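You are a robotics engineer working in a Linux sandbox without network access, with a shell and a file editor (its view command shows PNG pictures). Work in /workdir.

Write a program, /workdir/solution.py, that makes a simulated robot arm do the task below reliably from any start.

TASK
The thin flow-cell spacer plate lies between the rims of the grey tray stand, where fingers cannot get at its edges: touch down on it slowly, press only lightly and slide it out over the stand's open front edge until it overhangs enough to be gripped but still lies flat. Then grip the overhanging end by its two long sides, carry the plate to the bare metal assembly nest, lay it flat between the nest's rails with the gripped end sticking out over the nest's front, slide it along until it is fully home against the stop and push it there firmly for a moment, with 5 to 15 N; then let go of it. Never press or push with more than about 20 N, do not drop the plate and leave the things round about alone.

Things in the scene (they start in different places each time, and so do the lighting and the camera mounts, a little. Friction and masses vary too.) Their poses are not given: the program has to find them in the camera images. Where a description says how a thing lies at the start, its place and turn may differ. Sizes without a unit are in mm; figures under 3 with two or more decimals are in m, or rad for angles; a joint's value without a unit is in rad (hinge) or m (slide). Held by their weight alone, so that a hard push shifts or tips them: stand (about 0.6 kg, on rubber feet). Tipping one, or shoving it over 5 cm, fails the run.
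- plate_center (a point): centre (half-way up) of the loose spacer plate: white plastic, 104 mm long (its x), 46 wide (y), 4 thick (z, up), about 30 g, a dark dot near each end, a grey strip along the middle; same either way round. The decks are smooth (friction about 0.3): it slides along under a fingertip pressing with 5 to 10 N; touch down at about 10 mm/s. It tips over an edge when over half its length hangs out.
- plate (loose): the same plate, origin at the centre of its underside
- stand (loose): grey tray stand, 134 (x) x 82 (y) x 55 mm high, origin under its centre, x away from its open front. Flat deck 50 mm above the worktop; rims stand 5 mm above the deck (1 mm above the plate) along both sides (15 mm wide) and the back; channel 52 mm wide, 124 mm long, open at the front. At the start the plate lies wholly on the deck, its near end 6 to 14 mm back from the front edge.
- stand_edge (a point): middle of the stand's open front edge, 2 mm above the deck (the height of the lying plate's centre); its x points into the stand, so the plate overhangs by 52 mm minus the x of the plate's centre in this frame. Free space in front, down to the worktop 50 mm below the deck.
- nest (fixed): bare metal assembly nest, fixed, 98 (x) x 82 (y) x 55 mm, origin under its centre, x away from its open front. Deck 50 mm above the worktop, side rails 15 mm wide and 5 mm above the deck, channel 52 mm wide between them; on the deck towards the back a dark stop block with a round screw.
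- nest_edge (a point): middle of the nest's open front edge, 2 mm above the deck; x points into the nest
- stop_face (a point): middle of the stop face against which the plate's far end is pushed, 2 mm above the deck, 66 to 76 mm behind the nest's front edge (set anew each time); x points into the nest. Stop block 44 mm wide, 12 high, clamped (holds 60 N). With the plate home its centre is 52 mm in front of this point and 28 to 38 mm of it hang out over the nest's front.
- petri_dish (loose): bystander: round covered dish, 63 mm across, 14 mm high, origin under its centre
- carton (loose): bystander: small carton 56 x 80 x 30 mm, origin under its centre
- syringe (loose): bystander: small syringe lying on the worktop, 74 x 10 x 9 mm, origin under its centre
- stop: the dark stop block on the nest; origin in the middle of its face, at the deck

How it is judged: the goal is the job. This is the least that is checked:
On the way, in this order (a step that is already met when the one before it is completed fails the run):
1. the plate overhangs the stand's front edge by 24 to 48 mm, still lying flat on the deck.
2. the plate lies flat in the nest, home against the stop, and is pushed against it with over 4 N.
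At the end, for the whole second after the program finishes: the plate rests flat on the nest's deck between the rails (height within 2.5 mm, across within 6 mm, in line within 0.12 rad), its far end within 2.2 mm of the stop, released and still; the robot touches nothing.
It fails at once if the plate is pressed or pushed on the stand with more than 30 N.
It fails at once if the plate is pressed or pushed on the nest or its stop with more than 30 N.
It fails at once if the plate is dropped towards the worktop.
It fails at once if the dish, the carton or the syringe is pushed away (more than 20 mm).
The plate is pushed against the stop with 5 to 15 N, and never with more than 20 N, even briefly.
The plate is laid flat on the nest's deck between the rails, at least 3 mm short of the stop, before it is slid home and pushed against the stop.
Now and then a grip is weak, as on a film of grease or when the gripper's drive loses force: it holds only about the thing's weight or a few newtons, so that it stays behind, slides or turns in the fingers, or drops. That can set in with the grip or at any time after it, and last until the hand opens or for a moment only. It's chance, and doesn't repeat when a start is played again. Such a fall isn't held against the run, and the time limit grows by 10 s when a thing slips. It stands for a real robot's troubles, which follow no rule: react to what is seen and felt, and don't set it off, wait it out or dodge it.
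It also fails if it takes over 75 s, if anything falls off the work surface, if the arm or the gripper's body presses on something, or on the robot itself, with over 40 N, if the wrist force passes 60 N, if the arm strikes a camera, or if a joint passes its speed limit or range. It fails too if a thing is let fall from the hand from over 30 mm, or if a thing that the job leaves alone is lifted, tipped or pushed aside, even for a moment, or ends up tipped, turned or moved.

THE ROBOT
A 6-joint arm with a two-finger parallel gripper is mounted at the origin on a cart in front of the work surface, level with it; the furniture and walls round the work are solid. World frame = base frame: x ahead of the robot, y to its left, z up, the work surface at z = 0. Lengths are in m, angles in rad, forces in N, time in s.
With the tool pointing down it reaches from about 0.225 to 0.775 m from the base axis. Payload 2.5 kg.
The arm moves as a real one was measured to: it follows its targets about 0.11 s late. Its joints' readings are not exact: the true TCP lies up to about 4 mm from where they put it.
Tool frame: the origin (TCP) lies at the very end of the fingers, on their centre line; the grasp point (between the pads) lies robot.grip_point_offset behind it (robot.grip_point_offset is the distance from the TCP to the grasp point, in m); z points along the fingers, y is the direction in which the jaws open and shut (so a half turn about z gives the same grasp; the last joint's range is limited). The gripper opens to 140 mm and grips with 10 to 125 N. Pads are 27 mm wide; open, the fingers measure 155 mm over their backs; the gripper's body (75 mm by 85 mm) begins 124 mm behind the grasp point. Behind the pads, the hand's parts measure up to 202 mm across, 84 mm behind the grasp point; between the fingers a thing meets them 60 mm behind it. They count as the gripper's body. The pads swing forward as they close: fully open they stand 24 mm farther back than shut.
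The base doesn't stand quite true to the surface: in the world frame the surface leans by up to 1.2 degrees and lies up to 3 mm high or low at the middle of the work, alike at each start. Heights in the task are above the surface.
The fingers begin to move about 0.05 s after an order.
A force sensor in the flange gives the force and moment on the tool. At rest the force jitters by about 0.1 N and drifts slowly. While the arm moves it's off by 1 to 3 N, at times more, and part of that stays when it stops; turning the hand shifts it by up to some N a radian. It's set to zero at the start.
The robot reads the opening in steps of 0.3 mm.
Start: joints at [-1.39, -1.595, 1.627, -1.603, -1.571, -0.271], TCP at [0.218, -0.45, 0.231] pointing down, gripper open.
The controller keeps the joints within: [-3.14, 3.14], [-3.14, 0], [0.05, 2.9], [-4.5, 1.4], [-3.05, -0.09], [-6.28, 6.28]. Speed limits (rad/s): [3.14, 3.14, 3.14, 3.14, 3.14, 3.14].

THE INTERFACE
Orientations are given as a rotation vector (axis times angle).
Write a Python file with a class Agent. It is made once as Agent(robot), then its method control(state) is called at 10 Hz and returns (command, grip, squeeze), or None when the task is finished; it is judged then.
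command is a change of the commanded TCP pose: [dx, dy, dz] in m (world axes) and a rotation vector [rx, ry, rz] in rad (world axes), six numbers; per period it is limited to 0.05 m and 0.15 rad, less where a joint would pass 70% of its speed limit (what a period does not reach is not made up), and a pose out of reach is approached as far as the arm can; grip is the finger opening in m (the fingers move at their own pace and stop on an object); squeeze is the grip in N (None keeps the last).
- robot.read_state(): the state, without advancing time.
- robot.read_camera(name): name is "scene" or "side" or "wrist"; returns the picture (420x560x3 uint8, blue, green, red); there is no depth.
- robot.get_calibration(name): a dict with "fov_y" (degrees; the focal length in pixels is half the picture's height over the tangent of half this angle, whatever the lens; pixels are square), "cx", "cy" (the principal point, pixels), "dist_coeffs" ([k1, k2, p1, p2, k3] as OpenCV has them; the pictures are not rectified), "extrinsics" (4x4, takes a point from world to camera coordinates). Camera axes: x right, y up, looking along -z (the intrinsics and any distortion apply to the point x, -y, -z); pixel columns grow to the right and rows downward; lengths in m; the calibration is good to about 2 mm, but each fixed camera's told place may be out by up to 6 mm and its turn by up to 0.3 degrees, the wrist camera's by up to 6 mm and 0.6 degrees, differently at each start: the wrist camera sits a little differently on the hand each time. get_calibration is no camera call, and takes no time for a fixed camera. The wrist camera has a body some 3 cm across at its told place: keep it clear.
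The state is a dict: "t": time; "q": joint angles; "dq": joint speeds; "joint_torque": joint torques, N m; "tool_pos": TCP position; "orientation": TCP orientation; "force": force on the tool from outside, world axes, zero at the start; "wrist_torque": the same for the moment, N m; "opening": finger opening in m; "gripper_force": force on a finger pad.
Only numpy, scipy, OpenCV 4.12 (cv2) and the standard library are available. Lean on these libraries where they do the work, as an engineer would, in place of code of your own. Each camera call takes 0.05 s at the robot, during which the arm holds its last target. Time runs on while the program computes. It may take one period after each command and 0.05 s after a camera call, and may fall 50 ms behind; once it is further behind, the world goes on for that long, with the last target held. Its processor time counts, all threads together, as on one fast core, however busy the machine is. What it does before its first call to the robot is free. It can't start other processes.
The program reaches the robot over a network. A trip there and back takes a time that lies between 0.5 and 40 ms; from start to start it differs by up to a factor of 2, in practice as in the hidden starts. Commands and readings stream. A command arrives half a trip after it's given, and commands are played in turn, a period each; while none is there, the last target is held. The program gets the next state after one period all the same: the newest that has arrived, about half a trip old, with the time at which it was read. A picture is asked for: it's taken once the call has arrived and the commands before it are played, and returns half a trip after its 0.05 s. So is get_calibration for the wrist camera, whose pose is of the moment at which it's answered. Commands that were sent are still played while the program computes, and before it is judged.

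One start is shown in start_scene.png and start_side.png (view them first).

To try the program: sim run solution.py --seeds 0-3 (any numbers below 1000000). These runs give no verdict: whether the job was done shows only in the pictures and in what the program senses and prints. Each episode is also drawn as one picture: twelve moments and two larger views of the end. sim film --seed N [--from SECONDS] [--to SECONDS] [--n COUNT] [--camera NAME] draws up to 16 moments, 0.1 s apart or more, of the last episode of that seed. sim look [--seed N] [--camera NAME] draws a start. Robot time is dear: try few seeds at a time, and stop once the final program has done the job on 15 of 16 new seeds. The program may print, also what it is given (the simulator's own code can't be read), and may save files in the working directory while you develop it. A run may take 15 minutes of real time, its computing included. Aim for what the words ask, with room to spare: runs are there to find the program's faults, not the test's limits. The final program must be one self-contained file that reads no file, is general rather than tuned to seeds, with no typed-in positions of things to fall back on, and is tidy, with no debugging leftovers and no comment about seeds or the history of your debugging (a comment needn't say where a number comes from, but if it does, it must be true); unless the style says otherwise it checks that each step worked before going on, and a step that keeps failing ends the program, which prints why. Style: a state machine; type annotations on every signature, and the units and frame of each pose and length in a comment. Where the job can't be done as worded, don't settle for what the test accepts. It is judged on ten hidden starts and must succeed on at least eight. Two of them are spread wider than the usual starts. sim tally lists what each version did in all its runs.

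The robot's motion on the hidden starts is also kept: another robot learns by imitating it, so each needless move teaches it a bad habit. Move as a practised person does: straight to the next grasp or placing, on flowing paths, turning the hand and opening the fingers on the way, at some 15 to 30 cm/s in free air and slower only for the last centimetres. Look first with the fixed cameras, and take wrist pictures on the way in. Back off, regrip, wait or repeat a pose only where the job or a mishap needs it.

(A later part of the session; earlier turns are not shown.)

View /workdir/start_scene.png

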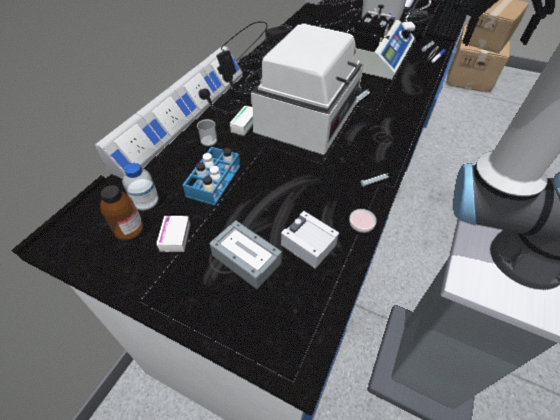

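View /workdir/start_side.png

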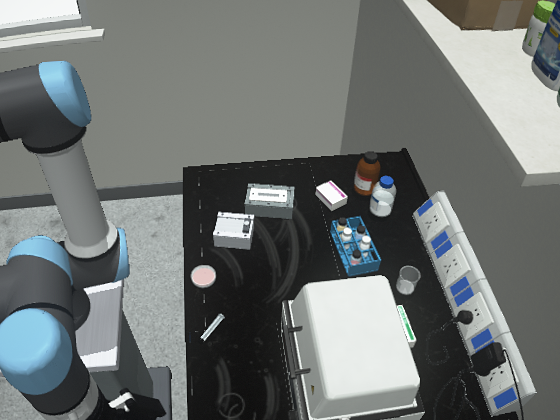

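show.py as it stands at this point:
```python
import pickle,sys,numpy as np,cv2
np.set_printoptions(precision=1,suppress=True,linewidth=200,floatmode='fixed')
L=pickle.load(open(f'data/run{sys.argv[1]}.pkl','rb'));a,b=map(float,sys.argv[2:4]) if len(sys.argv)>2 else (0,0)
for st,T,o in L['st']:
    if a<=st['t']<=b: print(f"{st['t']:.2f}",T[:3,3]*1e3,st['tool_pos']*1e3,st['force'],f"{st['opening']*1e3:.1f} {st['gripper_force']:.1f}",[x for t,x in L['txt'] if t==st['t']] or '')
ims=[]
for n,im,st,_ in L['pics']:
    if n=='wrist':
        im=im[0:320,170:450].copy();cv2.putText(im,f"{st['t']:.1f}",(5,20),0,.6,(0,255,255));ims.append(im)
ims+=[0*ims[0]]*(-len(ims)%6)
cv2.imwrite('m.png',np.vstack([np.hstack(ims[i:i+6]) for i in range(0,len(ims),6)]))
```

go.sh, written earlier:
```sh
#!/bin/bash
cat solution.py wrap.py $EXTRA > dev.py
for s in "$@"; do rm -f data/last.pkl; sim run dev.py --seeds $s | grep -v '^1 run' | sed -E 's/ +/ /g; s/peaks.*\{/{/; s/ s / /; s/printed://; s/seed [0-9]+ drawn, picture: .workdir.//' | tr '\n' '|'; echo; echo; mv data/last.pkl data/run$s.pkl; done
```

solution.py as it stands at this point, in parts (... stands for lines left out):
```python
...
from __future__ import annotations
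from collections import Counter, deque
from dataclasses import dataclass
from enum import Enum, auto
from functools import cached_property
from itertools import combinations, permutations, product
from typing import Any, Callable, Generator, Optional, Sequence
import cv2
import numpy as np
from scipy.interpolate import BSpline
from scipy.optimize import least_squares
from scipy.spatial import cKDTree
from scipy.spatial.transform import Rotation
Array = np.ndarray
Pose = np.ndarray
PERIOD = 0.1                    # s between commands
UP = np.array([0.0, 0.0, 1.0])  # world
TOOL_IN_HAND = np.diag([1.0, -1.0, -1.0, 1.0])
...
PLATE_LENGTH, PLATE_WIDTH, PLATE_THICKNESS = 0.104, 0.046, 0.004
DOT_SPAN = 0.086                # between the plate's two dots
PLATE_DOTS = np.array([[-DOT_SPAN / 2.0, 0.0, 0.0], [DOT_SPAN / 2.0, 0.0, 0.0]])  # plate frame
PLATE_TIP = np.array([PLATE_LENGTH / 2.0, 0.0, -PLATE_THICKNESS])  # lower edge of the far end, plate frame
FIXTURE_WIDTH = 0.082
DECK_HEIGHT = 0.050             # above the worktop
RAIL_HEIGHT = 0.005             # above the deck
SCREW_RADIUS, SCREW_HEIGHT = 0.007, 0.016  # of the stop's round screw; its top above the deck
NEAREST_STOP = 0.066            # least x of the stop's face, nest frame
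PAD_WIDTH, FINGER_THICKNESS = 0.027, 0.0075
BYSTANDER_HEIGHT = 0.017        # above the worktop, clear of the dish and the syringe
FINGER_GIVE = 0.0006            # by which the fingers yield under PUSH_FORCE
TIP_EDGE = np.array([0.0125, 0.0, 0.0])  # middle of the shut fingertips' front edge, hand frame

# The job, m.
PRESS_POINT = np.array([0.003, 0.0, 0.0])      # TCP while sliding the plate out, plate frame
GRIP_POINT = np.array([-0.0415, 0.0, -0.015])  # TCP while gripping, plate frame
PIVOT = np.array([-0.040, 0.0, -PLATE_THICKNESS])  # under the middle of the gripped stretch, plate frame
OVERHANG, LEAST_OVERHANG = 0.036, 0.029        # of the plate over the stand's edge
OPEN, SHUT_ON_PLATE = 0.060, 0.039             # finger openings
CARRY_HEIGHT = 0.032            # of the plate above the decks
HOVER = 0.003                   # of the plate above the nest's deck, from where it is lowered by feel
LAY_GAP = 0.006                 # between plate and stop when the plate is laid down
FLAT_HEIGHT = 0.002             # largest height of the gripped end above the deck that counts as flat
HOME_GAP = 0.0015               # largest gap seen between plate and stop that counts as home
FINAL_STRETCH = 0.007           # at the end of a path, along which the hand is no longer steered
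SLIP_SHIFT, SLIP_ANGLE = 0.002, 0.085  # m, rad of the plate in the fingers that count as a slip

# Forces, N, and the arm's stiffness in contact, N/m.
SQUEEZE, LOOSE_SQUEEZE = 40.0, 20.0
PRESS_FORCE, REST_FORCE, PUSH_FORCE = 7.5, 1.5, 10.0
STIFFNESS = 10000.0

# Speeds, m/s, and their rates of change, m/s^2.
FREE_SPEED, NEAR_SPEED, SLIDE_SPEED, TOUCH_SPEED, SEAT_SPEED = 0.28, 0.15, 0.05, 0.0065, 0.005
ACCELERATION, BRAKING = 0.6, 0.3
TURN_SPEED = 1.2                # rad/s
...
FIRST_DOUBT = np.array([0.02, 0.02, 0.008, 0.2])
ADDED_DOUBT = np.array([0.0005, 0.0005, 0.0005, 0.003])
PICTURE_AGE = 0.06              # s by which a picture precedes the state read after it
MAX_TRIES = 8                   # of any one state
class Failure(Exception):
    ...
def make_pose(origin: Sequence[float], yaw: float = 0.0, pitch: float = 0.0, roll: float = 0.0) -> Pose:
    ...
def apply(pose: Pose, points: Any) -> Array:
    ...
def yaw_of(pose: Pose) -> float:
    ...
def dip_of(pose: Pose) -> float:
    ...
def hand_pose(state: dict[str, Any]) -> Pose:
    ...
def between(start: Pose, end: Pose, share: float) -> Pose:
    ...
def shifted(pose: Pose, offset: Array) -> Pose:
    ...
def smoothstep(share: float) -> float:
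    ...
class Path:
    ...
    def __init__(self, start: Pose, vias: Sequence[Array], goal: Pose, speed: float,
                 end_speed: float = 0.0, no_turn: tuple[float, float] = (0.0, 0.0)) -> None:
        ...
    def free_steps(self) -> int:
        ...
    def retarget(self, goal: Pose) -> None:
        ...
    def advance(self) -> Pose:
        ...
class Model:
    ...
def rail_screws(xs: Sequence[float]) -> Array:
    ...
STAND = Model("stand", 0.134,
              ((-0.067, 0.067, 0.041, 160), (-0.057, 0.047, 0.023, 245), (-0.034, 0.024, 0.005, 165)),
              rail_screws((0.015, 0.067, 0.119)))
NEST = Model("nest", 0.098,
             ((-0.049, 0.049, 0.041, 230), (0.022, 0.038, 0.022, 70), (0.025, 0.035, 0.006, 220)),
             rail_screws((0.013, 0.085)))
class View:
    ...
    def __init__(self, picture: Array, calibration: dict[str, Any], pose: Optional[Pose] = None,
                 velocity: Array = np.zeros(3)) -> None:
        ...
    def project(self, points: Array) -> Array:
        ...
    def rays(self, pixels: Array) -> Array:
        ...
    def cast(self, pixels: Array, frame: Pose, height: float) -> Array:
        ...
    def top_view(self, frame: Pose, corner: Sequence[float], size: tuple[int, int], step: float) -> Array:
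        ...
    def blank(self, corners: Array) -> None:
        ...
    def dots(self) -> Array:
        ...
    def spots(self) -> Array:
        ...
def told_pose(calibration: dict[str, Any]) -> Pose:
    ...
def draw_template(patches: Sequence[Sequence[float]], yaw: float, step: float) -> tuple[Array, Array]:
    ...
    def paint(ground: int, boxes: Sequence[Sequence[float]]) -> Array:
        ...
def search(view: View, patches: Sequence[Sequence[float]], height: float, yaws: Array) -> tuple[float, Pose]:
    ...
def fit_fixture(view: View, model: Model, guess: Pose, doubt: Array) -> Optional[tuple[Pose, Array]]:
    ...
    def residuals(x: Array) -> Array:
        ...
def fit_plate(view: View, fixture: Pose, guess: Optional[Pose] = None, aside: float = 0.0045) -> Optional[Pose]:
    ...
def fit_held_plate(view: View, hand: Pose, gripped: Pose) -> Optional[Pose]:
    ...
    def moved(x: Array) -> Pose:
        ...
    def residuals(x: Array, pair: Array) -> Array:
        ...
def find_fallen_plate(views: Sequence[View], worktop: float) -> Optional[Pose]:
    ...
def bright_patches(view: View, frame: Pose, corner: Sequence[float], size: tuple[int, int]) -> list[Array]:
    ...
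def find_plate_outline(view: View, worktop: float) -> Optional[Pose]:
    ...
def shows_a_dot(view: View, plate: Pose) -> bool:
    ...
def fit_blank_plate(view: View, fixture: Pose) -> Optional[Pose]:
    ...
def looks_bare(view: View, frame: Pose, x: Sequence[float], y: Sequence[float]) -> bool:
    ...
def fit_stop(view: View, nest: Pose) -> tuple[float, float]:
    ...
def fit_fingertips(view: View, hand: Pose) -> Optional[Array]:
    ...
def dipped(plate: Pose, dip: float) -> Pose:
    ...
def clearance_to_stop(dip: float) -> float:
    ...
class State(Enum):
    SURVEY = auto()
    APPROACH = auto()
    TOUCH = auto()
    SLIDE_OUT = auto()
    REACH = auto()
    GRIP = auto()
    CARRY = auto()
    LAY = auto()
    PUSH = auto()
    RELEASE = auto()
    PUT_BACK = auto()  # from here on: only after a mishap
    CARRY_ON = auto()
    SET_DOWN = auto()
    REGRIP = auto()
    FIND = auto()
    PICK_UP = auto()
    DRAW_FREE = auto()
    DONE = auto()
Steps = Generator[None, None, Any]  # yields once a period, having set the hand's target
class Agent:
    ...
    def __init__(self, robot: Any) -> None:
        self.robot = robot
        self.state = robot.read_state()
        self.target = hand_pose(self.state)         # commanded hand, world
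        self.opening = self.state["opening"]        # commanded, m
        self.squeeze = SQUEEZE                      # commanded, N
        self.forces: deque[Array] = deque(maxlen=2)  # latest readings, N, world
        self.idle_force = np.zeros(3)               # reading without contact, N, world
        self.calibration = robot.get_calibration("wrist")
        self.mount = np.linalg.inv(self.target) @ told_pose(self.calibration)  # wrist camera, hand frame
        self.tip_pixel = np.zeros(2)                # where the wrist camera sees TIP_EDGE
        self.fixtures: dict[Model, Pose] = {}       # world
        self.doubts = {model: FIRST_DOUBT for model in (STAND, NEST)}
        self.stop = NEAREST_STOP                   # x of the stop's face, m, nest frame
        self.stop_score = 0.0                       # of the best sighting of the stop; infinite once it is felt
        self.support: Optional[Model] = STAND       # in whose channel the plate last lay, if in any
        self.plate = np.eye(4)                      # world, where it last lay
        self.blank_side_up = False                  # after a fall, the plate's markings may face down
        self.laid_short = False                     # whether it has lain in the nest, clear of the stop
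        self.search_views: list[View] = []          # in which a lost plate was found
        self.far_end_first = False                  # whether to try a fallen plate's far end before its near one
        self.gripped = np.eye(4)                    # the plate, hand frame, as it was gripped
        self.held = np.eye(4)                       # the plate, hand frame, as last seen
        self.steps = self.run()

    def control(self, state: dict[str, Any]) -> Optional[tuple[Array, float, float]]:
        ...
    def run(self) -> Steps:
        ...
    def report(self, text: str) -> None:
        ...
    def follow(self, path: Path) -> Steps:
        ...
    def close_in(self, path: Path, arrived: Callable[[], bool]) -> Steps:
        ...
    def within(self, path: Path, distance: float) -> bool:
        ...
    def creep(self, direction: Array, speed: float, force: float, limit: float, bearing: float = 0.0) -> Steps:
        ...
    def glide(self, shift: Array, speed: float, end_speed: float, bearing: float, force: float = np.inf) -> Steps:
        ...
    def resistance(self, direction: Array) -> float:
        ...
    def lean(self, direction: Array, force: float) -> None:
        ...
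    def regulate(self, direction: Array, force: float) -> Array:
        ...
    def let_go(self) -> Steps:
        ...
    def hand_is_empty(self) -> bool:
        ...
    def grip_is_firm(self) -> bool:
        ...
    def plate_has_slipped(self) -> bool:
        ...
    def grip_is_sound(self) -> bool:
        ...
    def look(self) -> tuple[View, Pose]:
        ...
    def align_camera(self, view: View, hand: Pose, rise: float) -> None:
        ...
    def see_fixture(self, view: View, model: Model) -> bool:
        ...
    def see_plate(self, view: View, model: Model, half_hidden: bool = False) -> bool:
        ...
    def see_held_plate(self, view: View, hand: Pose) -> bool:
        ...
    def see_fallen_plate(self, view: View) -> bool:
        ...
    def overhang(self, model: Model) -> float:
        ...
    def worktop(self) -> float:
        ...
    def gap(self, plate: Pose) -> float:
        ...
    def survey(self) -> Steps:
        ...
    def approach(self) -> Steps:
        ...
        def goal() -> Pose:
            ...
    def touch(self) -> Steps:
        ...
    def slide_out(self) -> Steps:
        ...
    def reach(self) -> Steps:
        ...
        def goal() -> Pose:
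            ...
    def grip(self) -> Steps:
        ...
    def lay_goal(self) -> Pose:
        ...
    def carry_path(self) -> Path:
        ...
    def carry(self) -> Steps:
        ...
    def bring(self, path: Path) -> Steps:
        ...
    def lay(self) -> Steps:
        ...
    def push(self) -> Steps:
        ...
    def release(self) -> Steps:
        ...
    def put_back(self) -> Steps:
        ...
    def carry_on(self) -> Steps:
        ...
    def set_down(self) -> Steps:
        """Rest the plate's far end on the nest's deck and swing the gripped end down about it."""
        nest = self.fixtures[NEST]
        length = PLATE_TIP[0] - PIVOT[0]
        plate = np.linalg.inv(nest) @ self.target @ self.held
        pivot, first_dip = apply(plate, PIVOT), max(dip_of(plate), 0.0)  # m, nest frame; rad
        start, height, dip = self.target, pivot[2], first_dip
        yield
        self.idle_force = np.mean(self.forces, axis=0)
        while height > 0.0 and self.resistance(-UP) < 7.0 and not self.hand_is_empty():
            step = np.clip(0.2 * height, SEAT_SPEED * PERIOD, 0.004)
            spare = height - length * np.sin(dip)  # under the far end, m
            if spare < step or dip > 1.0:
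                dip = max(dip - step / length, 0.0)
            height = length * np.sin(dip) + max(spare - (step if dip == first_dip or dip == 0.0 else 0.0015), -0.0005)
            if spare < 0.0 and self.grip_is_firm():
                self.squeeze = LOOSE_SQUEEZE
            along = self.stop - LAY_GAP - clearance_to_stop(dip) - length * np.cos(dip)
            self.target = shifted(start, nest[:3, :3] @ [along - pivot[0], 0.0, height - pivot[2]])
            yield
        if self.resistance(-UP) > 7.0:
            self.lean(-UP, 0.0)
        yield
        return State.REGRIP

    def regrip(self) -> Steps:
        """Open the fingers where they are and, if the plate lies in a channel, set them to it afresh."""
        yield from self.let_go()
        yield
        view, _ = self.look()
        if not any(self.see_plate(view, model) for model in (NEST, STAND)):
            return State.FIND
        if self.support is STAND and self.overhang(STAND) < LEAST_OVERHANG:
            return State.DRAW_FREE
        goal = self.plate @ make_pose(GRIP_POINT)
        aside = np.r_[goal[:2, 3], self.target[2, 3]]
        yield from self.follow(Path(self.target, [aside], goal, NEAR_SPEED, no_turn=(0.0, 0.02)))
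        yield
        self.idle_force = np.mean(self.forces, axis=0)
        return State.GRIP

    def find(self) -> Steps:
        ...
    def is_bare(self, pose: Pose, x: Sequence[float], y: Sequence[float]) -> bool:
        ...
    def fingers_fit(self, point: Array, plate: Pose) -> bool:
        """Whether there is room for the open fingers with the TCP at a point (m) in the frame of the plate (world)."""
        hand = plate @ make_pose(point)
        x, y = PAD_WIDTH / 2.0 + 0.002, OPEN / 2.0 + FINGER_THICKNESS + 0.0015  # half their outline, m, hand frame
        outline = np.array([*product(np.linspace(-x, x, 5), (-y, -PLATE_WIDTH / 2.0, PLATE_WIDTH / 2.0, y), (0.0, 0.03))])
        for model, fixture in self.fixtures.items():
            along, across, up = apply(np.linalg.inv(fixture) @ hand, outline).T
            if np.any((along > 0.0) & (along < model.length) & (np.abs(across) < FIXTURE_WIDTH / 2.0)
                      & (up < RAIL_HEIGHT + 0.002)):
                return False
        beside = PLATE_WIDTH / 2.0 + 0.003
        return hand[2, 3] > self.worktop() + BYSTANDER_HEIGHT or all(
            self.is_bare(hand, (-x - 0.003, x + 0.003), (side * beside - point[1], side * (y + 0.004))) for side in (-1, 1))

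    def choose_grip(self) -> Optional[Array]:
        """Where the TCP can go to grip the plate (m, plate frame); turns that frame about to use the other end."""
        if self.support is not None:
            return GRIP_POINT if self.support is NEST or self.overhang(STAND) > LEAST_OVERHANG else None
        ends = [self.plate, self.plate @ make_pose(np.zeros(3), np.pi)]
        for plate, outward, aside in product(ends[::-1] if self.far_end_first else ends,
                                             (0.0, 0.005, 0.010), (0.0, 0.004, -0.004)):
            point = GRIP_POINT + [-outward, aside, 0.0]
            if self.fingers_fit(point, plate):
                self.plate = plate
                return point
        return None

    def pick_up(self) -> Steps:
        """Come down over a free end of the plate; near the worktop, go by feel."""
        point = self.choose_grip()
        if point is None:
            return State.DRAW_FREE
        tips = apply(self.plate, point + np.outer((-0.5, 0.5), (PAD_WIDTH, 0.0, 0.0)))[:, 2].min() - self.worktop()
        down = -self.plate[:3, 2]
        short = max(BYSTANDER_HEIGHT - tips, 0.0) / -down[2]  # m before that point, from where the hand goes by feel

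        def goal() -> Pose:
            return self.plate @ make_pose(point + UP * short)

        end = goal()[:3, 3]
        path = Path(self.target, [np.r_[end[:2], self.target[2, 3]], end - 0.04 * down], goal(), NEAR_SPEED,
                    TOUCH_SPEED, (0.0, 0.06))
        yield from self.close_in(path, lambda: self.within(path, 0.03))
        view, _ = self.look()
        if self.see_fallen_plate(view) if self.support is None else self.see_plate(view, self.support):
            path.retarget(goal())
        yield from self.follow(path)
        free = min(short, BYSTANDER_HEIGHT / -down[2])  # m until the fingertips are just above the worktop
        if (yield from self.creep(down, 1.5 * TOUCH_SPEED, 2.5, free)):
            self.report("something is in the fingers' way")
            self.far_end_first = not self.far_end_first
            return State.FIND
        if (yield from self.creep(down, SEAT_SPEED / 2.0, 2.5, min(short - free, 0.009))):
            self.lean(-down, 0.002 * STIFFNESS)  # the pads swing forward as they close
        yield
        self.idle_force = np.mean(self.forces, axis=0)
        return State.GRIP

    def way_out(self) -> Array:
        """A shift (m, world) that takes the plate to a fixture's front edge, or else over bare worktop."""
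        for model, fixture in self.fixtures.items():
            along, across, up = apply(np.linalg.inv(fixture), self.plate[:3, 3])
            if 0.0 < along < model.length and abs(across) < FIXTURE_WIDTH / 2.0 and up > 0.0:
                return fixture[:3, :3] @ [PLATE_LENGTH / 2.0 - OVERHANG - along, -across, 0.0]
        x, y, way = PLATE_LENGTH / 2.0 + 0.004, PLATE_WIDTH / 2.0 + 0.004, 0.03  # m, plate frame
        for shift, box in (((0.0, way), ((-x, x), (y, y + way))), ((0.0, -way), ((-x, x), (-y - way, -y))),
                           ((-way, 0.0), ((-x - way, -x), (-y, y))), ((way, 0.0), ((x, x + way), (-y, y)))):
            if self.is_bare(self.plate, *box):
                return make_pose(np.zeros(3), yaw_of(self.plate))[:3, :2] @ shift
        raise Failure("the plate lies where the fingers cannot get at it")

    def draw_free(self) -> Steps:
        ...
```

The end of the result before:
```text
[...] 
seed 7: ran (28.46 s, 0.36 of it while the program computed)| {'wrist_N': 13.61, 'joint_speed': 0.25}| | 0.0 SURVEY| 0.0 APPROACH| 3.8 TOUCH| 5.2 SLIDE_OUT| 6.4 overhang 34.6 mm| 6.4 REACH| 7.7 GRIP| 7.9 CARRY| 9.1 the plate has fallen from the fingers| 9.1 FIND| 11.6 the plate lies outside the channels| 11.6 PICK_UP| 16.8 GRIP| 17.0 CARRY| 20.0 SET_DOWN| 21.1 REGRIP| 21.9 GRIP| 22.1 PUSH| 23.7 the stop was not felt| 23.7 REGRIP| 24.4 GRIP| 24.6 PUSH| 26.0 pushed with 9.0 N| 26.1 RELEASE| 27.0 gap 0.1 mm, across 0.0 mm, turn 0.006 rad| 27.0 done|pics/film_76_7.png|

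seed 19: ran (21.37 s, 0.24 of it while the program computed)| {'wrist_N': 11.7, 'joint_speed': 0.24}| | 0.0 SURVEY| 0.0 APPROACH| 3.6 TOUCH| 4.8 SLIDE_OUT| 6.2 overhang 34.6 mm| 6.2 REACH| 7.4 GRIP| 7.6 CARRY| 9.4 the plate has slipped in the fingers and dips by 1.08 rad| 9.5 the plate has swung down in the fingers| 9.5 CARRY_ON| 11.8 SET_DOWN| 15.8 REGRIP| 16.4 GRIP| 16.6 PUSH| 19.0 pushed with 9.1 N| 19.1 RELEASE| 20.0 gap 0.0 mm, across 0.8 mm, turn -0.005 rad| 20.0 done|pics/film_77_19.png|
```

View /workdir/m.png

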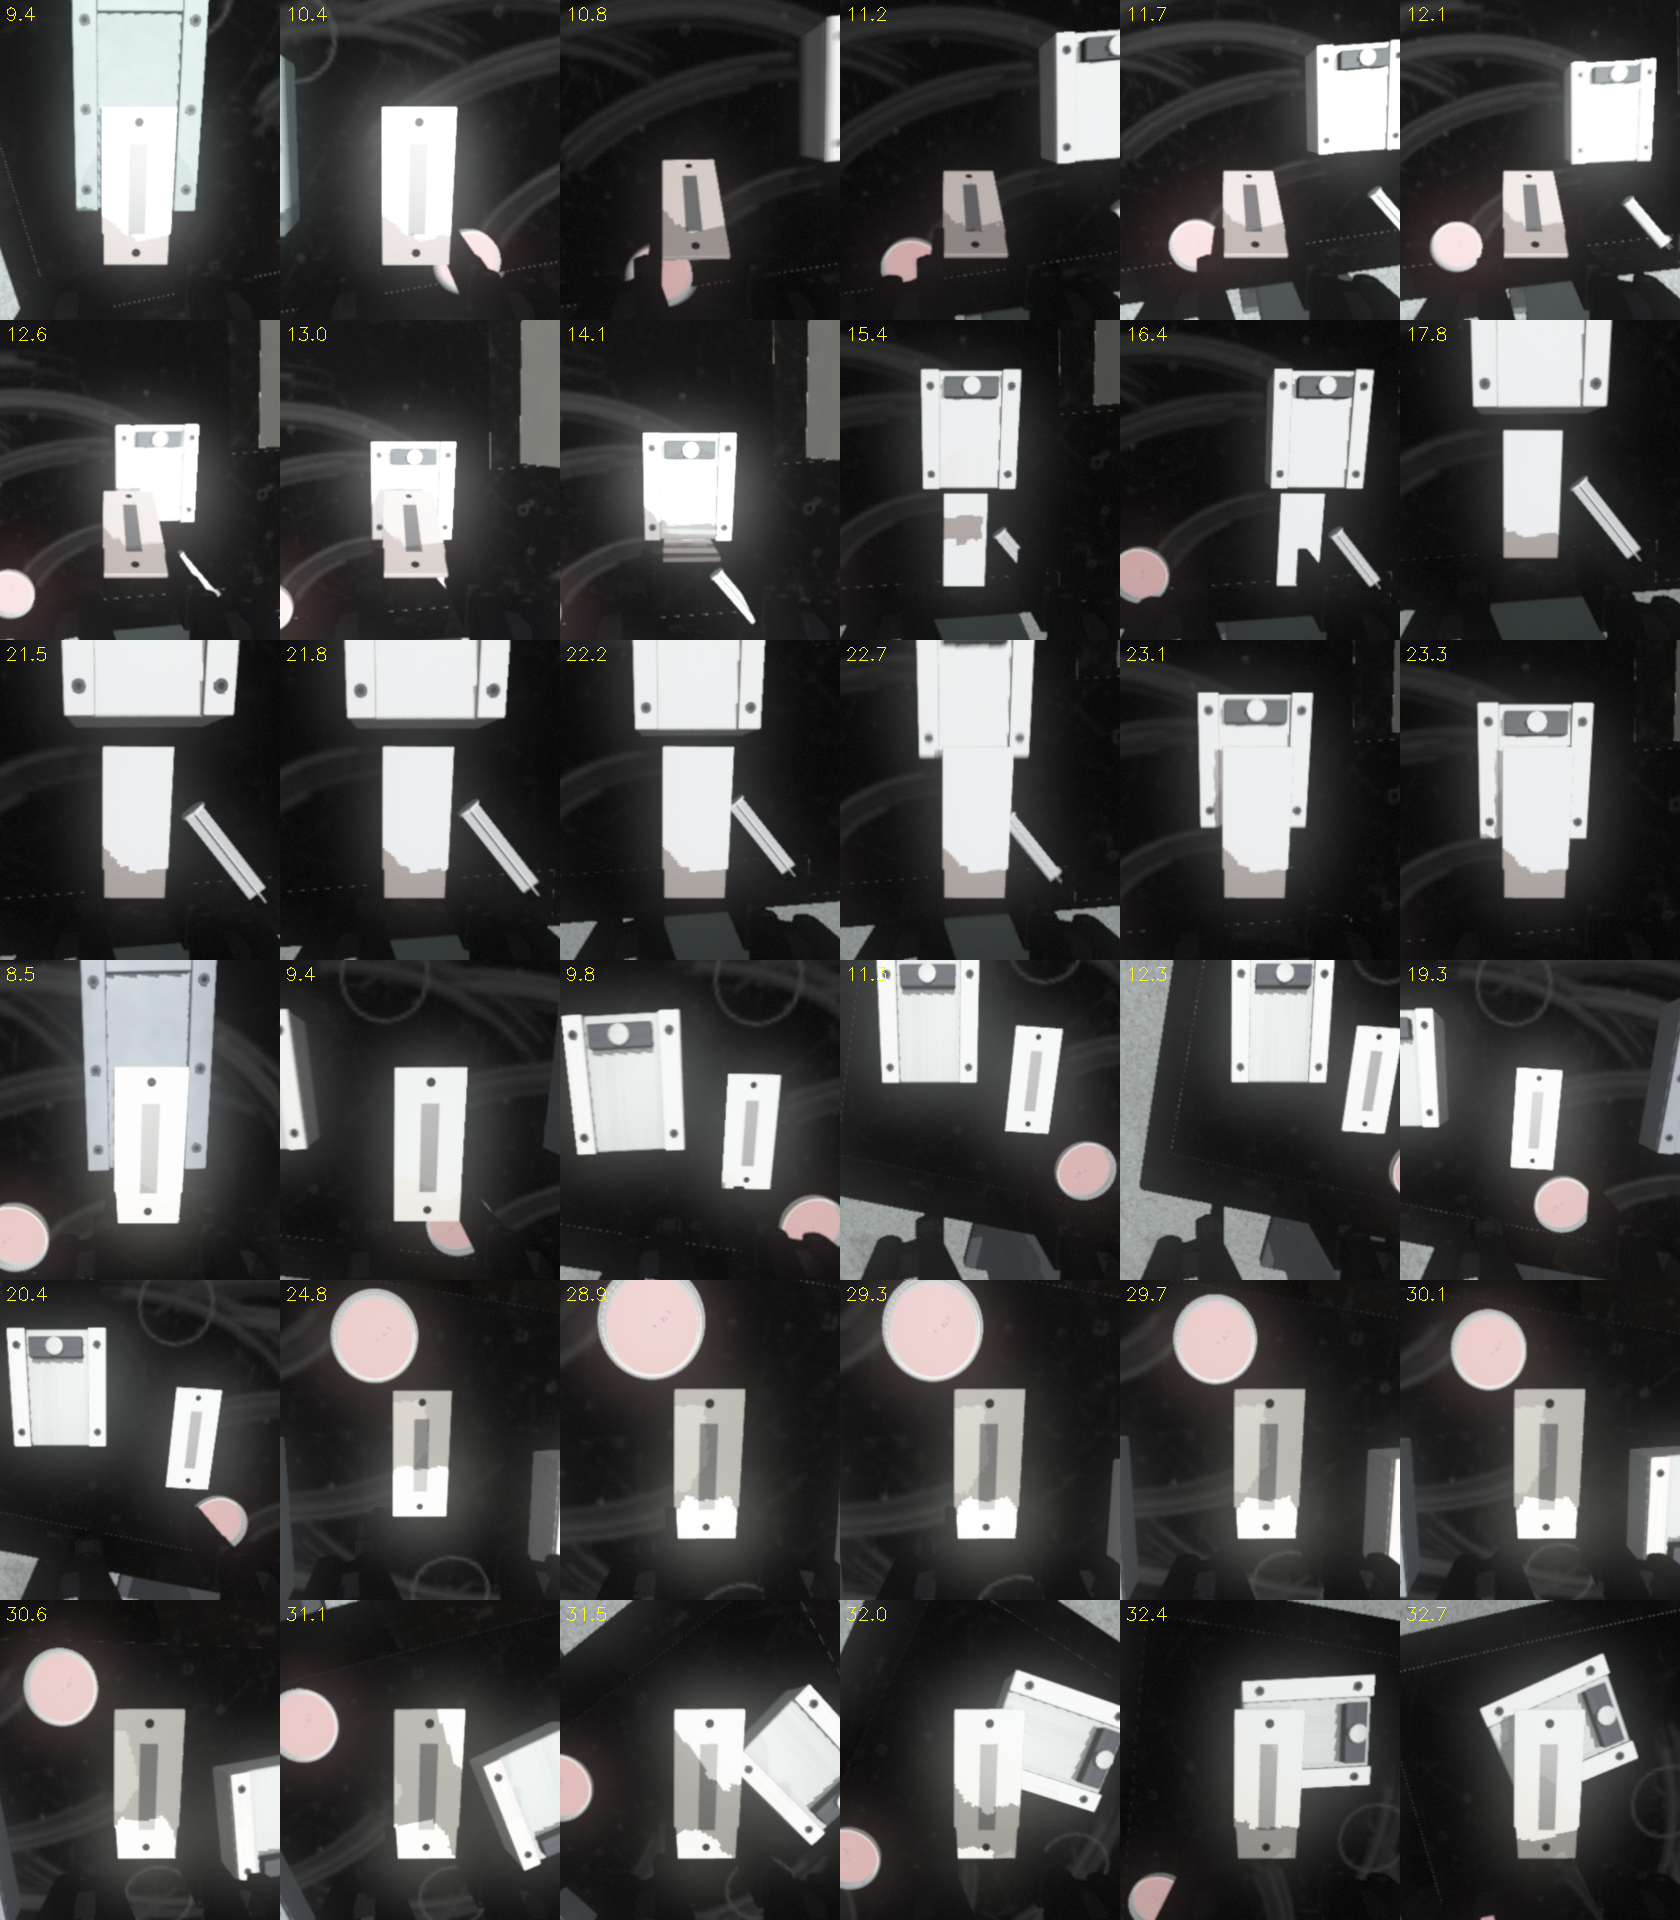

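```bash
cd /workdir; python3 show.py 15 13.0 14.0; python3 show.py 13 13.7 14.6; python3 - <<'E'
import pickle,cv2,numpy as np
from solution import *
np.set_printoptions(precision=1,suppress=True,linewidth=220)
o=[]
for s,a,b in((15,10.7,13.1),(19,9.3,11.9)):
  L=pickle.load(open(f'data/run{s}.pkl','rb'));g=[l[5] for l in L['looks'] if L['pics'][l[0]][2]['t']<a-.5][-1]
  for i,vp,h,*_ in L['looks']:
    t=L['pics'][i][2]['t']
    if a<t<b:
        im=L['pics'][i][1].copy();v=View(im,L['cal'],vp);r=fit_held_plate(v,h,g);print(s,round(t,1),None if r is None else round(dip_of(r),2))
        im=cv2.resize(im[140:280,260:360],None,fx=3,fy=3,interpolation=cv2.INTER_CUBIC)
        for p in v.dots: cv2.circle(im,((p-[260,140]+.5)*3).astype(int),14,(0,0,255))
        o.append(im)
o=o[:12];o+=[0*o[0]]*(-len(o)%6);cv2.imwrite('m.png',np.vstack([np.hstack(o[i:i+6]) for i in range(0,len(o),6)]))
E
```

View /workdir/m.png

```text
13.12 [481.8   7.7 134.9] [480.7   9.2 145.9] [-2.8 -0.2  1.5] 43.1 40.7 
13.22 [481.8   7.7 133.1] [481.4   8.2 140.3] [-1.6 -0.4  1.2] 43.1 40.7 
13.32 [481.8   7.7 133.1] [481.6   7.8 135.8] [-2.0 -1.1 -0.1] 43.1 40.7 ['SET_DOWN']
13.42 [478.2   8.0 129.9] [481.7   7.8 133.6] [-1.9  0.1  0.4] 43.1 40.7 
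13.52 [474.6   8.3 126.5] [481.2   7.8 132.6] [-1.7  0.3  0.6] 43.1 40.7 
13.62 [471.2   8.5 123.0] [478.4   8.0 130.0] [-2.4 -0.4  0.5] 43.1 40.7 
13.72 [471.2   8.5 127.1] [475.2   8.2 127.1] [-4.9 -0.0  8.7] 43.1 41.4 
13.82 [471.2   8.5 127.1] [472.3   8.4 125.0] [-0.6 -0.9  2.5] 43.1 41.1 ['REGRIP']
13.92 [471.2   8.5 127.1] [471.4   8.5 126.5] [-2.6  0.2  0.5] 51.2 0.0 
13.81 [505.9 229.7  20.2] [506.0 229.7  32.6] [ 2.0 -1.4  1.1] 60.0 0.0 
13.91 [505.9 229.7  18.1] [505.9 229.7  26.3] [ 0.7 -1.4  0.4] 60.0 0.0 
14.01 [505.9 229.7  17.1] [505.8 229.7  21.2] [ 0.7 -1.4  0.5] 60.0 0.0 
14.11 [505.9 229.7  16.1] [505.8 229.7  18.5] [ 1.5 -1.6  0.8] 60.0 0.1 
14.21 [505.9 229.7  15.2] [505.9 229.9  17.3] [1.3 0.0 2.4] 60.0 1.2 
14.31 [505.9 229.7  14.2] [506.0 230.0  16.5] [1.1 0.3 2.8] 60.0 1.7 
14.41 [505.9 229.7  18.5] [506.1 230.2  15.6] [1.8 2.6 4.1] 60.0 2.4 ["something is in the fingers' way", 'FIND']
14.51 [505.9 229.7  27.2] [506.0 230.2  15.4] [2.2 1.5 1.0] 60.0 1.6 
15 10.8 1.76
15 11.2 1.15
15 11.7 1.15
15 12.1 1.15
15 12.6 1.15
15 13.0 1.15
19 9.4 1.08
19 9.9 1.23
19 10.3 1.23
19 10.8 1.23
19 11.0 1.23
19 11.4 1.23
```

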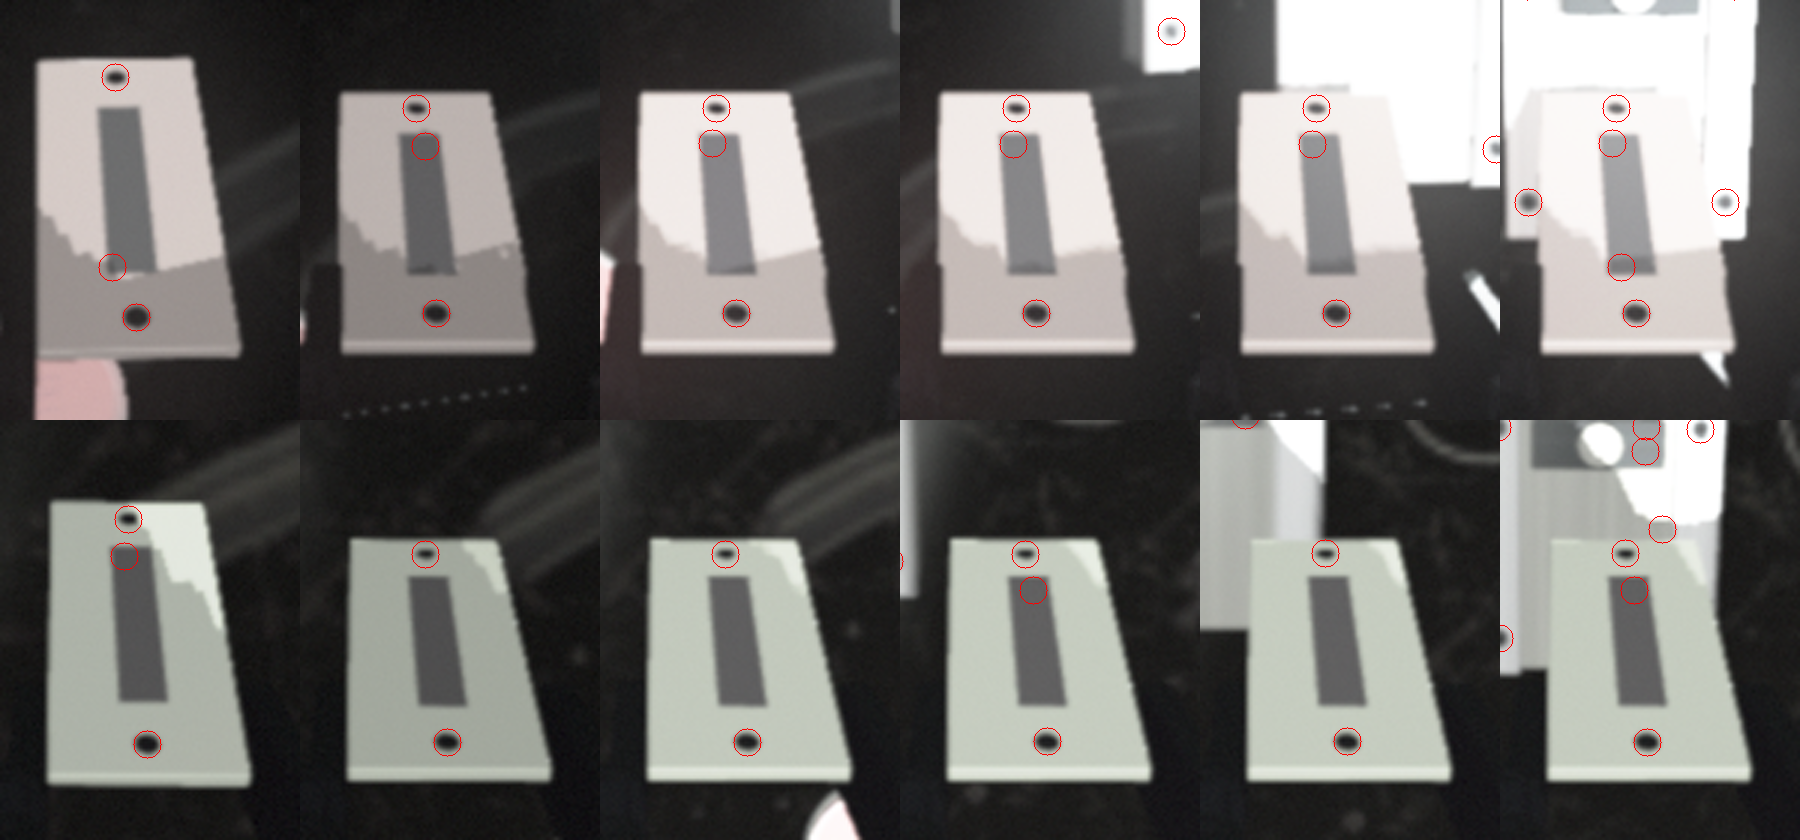

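```bash
cd /workdir; python3 - <<'E'
s=open('solution.py').read()
def rep(a,b,new):
    global s
    i=s.index(a);j=s.index(b,i) if b else len(s);s=s[:i]+new+s[j:]
def sub(a,b):
    global s
    assert a in s,a
    s=s.replace(a,b)
rep("        pivot, first_dip = apply","    def regrip(",'''        start, pivot, dip = self.target, apply(plate, PIVOT), max(dip_of(plate), 0.0)  # world; m, nest frame; rad
        spare = pivot[2] - length * np.sin(dip)  # under the far end, m
        yield
        self.idle_force = np.mean(self.forces, axis=0)
        for _ in range(100):
            pressing, down = self.resistance(-UP) > 6.0, spare <= -0.0005
            if self.hand_is_empty() or (dip == 0.0 and (pressing or down)):
                break
            if self.resistance(-UP) > 2.5 and self.grip_is_firm():
                self.squeeze = LOOSE_SQUEEZE  # so that the plate can turn between the pads
            step = np.clip(0.2 * (length * np.sin(dip) + spare), SEAT_SPEED * PERIOD, 0.004)  # m
            if pressing:
                spare += step * np.cos(dip)
            elif not down:
                spare = max(spare - min(step, 0.0015), -0.0005)
            if pressing or down or dip > 1.0:  # a steep plate would jam if it came straight down
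                dip = max(dip - step / length, 0.0)
            along = self.stop - LAY_GAP - clearance_to_stop(dip) - length * np.cos(dip)
            height = length * np.sin(dip) + spare
            self.target = shifted(start, nest[:3, :3] @ [along - pivot[0], 0.0, height - pivot[2]])
            yield
        else:
            raise Failure("the plate would not lie down in the nest")
        if pressing:
            self.lean(-UP, 0.0)
        yield
        return State.REGRIP

''')
sub("SQUEEZE, LOOSE_SQUEEZE = 40.0, 20.0","SQUEEZE, LOOSE_SQUEEZE = 40.0, 14.0")
rep("        outline = np.array([*product(np.linspace(-x","        for model, fixture in self.fixtures.items():\n            along, across, up = apply(np.linalg.inv(fixture) @ hand",'''        outline = np.array([(along, side * (across + FINGER_FLARE * up), up) for along, across, up, side in
                            product(np.linspace(-x, x, 5), (PLATE_WIDTH / 2.0, y), np.linspace(0.0, 0.06, 7), (-1, 1))])
''')
sub("FINGER_GIVE =","FINGER_FLARE = 0.17             # m by which a finger thickens per m above its tip\nFINGER_GIVE =")
sub("        self.far_end_first = False                  # whether to try a fallen plate's far end before its near one\n","        self.blocked = False                        # whether the fingers met something on their way to it\n")
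sub("product(ends[::-1] if self.far_end_first else ends,\n                                             (0.0,","product(ends, (0.0,")
sub("self.far_end_first = not self.far_end_first","self.blocked = True")
sub("        point = self.choose_grip()\n        if point is None:\n","        point = None if self.blocked else self.choose_grip()\n        if point is None:\n            self.blocked = False\n")
open('solution.py','w').write(s)
E
e(){ echo "{\"state\":\"$2\",\"at\":$3,\"for\":$4,\"open\":$5}" > emu.json; EXTRA="emu.py $6" ./go.sh $1; }
e 15 CARRY 1.2 0.7 0.04598;python3 show.py 15 13.2 18.5;  e 13 CARRY 0.85 0.15 0.05; e 21 CARRY 1.3 0.15 0.0459; sed -n 1,1000p solution.py | wc; awk 'length>120' solution.py
```

```text
seed 15: ran (26.03 s, 0.28 of it while the program computed)| {'wrist_N': 13.17, 'joint_speed': 0.29}| | 0.0 SURVEY| 0.0 APPROACH| 4.8 TOUCH| 6.3 SLIDE_OUT| 7.6 overhang 34.6 mm| 7.6 REACH| 8.9 GRIP| 9.1 CARRY| 10.8 the plate has slipped in the fingers and dips by 1.76 rad| 10.8 the plate has swung down in the fingers| 10.8 CARRY_ON| 13.3 SET_DOWN| 18.6 REGRIP| 19.4 GRIP| 19.6 PUSH| 21.4 the stop was not felt| 21.4 REGRIP| 22.1 GRIP| 22.3 PUSH| 23.7 pushed with 9.1 N| 23.8 RELEASE| 24.7 gap -0.1 mm, across 0.4 mm, turn 0.000 rad| 24.7 done|pics/film_78_15.png|

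13.22 [481.8   7.7 133.1] [481.4   8.2 140.3] [-1.6 -0.4  1.2] 43.1 40.7 
13.32 [481.8   7.7 133.1] [481.6   7.8 135.8] [-2.0 -1.1 -0.1] 43.1 40.7 ['SET_DOWN']
13.42 [478.2   8.0 129.9] [481.7   7.8 133.6] [-1.9  0.1  0.4] 43.1 40.7 
13.52 [474.6   8.3 126.5] [481.2   7.8 132.6] [-1.7  0.3  0.6] 43.1 40.7 
13.62 [471.2   8.5 123.0] [478.4   8.0 130.0] [-2.4 -0.4  0.5] 43.1 40.7 
13.72 [467.9   8.8 122.9] [475.2   8.2 127.1] [-4.9 -0.0  8.7] 43.1 41.4 
13.82 [464.8   9.0 122.8] [471.8   8.4 124.4] [-3.4 -0.5  8.0] 43.1 41.6 
13.92 [464.8   9.0 121.3] [468.5   8.7 123.4] [-1.8  0.5  3.1] 43.1 41.2 
14.02 [464.8   9.0 119.8] [466.0   8.9 123.0] [-1.3 -0.0  3.1] 43.1 41.3 
14.12 [461.9   9.2 119.8] [465.2   8.9 121.9] [-4.7  0.4  8.0] 43.1 41.7 
14.22 [461.9   9.2 118.3] [464.5   8.9 120.7] [-3.3 -0.6  6.1] 43.1 41.7 
14.32 [461.9   9.2 116.8] [462.9   9.1 119.9] [-1.3 -0.8  3.4] 43.1 41.5 
14.42 [459.3   9.4 116.7] [462.2   9.1 118.8] [-4.0  0.2  7.5] 43.1 41.9 
14.52 [459.3   9.4 115.2] [461.7   9.2 117.5] [-2.8 -0.0  6.1] 43.1 41.9 
14.62 [459.3   9.4 113.7] [460.2   9.3 116.8] [-1.2  0.1  3.4] 43.1 41.7 
14.72 [456.9   9.6 113.6] [459.6   9.3 115.7] [-4.1  0.2  7.0] 43.1 42.0 
14.82 [456.9   9.6 112.1] [459.1   9.4 114.4] [-2.3 -0.0  5.5] 43.1 42.0 
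14.92 [456.9   9.6 110.6] [457.8   9.5 113.8] [-1.7 -0.9  3.2] 43.1 41.9 
15.02 [454.8   9.8 110.6] [457.2   9.5 112.6] [-3.7 -0.4  6.8] 43.1 42.1 
15.12 [454.8   9.8 109.1] [456.8   9.5 111.3] [-2.3 -0.1  5.0] 43.1 42.1 
15.22 [454.8   9.8 107.6] [455.6   9.6 110.7] [-1.5 -0.1  3.3] 43.1 42.1 
15.32 [452.8   9.9 107.5] [455.1   9.7 109.5] [-3.5 -0.2  6.2] 43.1 42.3 
15.42 [452.8   9.9 106.0] [454.7   9.7 108.3] [-1.9 -0.2  5.3] 43.1 42.3 
15.52 [452.8   9.9 104.5] [453.6   9.8 107.7] [-1.4  0.1  4.1] 43.1 42.2 
15.62 [452.8   9.9 103.0] [453.1   9.8 106.4] [-3.4 -0.3  5.5] 43.1 42.4 
15.72 [452.8   9.9 103.0] [453.1   9.8 105.0] [-3.3 -0.2  5.8] 43.1 42.6 
15.82 [451.1  10.0  99.9] [453.0   9.8 103.7] [-3.2  0.1  4.5] 43.1 42.6 
15.92 [449.6  10.1  96.8] [452.8   9.8 102.9] [-3.4 -0.6  5.8] 43.1 42.7 
16.02 [448.2  10.2  93.5] [451.5   9.9 100.4] [-3.9 -0.8  5.7] 43.1 42.8 
16.12 [447.0  10.3  90.1] [450.0  10.1  97.3] [-3.4  0.2  5.1] 43.1 42.9 
16.22 [446.0  10.4  86.6] [448.6  10.2  94.1] [-2.9  0.8  4.3] 43.1 42.9 
16.32 [445.1  10.5  83.1] [447.4  10.3  90.7] [-3.1  0.3  4.8] 43.1 43.0 
16.42 [444.4  10.5  79.5] [446.4  10.3  87.2] [-3.7  0.7  4.1] 43.1 43.0 
16.52 [443.8  10.6  75.8] [445.5  10.4  83.7] [-3.6  0.2  3.7] 43.1 42.9 
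16.62 [443.4  10.6  72.0] [444.7  10.5  80.0] [-3.5 -0.1  3.7] 43.1 42.9 
16.72 [443.0  10.6  68.2] [444.1  10.5  76.3] [-2.8  0.1  4.9] 43.1 42.8 
16.82 [442.7  10.7  64.3] [443.6  10.6  72.6] [-2.7 -0.6  4.6] 43.1 42.7 
16.92 [442.5  10.7  60.4] [443.2  10.6  68.7] [-3.2 -0.7  3.7] 43.1 42.7 
17.02 [442.4  10.7  57.0] [442.9  10.6  64.9] [-2.7 -0.1  4.3] 43.1 42.6 
17.12 [442.3  10.7  54.2] [442.7  10.6  61.0] [-2.8  0.1  3.8] 43.1 42.6 
17.22 [442.3  10.7  52.0] [442.6  10.6  57.6] [-3.0  0.2  3.1] 43.1 42.5 
17.32 [442.3  10.7  50.2] [442.5  10.6  54.8] [-3.2 -0.5  2.8] 43.1 42.5 
17.42 [442.3  10.7  48.8] [442.4  10.7  52.4] [-3.6 -1.0  3.0] 43.1 42.5 
17.52 [442.3  10.7  47.6] [442.4  10.7  50.6] [-2.9 -0.7  2.5] 43.1 42.5 
17.62 [442.3  10.7  46.7] [442.4  10.7  49.1] [-3.3  0.1  3.6] 43.1 42.5 
17.72 [442.3  10.7  45.9] [442.4  10.7  47.9] [-3.0  0.2  2.8] 43.1 42.4 
17.82 [442.2  10.7  45.4] [442.4  10.7  47.0] [-2.8  0.3  3.1] 43.1 42.4 
17.92 [442.2  10.7  44.9] [442.4  10.7  46.2] [-3.0 -0.3  3.4] 43.1 42.4 
18.02 [442.2  10.7  44.4] [442.4  10.7  45.6] [-3.0  0.2  3.6] 43.1 42.4 
18.12 [442.2  10.7  43.9] [442.4  10.7  45.1] [-3.1  0.3  3.9] 43.1 42.4 
18.22 [442.2  10.7  43.4] [442.4  10.7  44.6] [-2.8 -0.1  3.9] 43.1 42.4 
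18.32 [442.2  10.7  42.9] [442.4  10.7  44.1] [-3.0 -0.2  4.0] 43.1 42.4 
18.42 [442.2  10.7  42.5] [442.4  10.7  43.6] [-2.8 -0.4  3.1] 43.1 42.4 
seed 13: ran (27.85 s, 0.28 of it while the program computed)| {'wrist_N': 10.67, 'joint_speed': 0.26}| | 0.0 SURVEY| 0.0 APPROACH| 4.1 TOUCH| 5.6 SLIDE_OUT| 6.9 overhang 34.6 mm| 6.9 REACH| 8.2 GRIP| 8.4 CARRY| 9.4 the plate has slipped in the fingers and dips by 0.02 rad| 9.7 the plate has fallen from the fingers| 9.7 FIND| 12.2 the plate lies outside the channels| 12.2 PICK_UP| 17.9 GRIP| 18.1 CARRY| 19.3 the plate has slipped in the fingers and dips by 0.09 rad| 20.4 SET_DOWN| 22.3 REGRIP| 23.1 GRIP| 23.3 PUSH| 25.5 pushed with 8.9 N| 25.6 RELEASE| 26.5 gap -0.1 mm, across -0.6 mm, turn -0.001 rad| 26.5 done|pics/film_79_13.png|

seed 21: ran (27.66 s, 0.36 of it while the program computed)| {'wrist_N': 52.95, 'joint_speed': 0.46}| | 0.0 SURVEY| 0.0 APPROACH| 4.7 TOUCH| 6.2 SLIDE_OUT| 7.4 overhang 34.8 mm| 7.4 REACH| 8.7 GRIP| 8.9 CARRY| 10.8 the plate has swung down in the fingers| 10.8 CARRY_ON| 11.1 the plate has fallen from the fingers| 11.1 FIND| 13.4 the plate lies outside the channels| 13.4 PICK_UP| 17.8 GRIP| 18.0 CARRY| 20.7 SET_DOWN| 22.0 REGRIP| 22.9 GRIP| 23.1 PUSH| 25.2 pushed with 9.0 N| 25.3 RELEASE| 26.2 gap -0.2 mm, across -0.1 mm, turn 0.002 rad| 26.2 done|pics/film_80_21.png|

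   1000    6247   51463
            return make_pose((*centre, height), yaw if np.dot(centre, (np.cos(yaw), np.sin(yaw))) > 0.0 else yaw + np.pi)
        self.report(f"laid {self.gap(self.plate) * 1e3:.1f} mm short of the stop, {height * 1e3:.1f} mm above the deck as seen")
        self.report(f"gap {self.gap(self.plate) * 1e3:.1f} mm, across {plate[1, 3] * 1e3:.1f} mm, turn {yaw_of(plate):.3f} rad")
                path = Path(self.target, [(above + self.target[:3, 3]) / 2.0, above], goal, NEAR_SPEED, no_turn=(0.04, 0.0))
            found = [find_fallen_plate(views, self.worktop())] + [find_plate_outline(view, self.worktop()) for view in views]
            self.is_bare(hand, (-x - 0.003, x + 0.003), (side * beside - point[1], side * (y + 0.004))) for side in (-1, 1))
```

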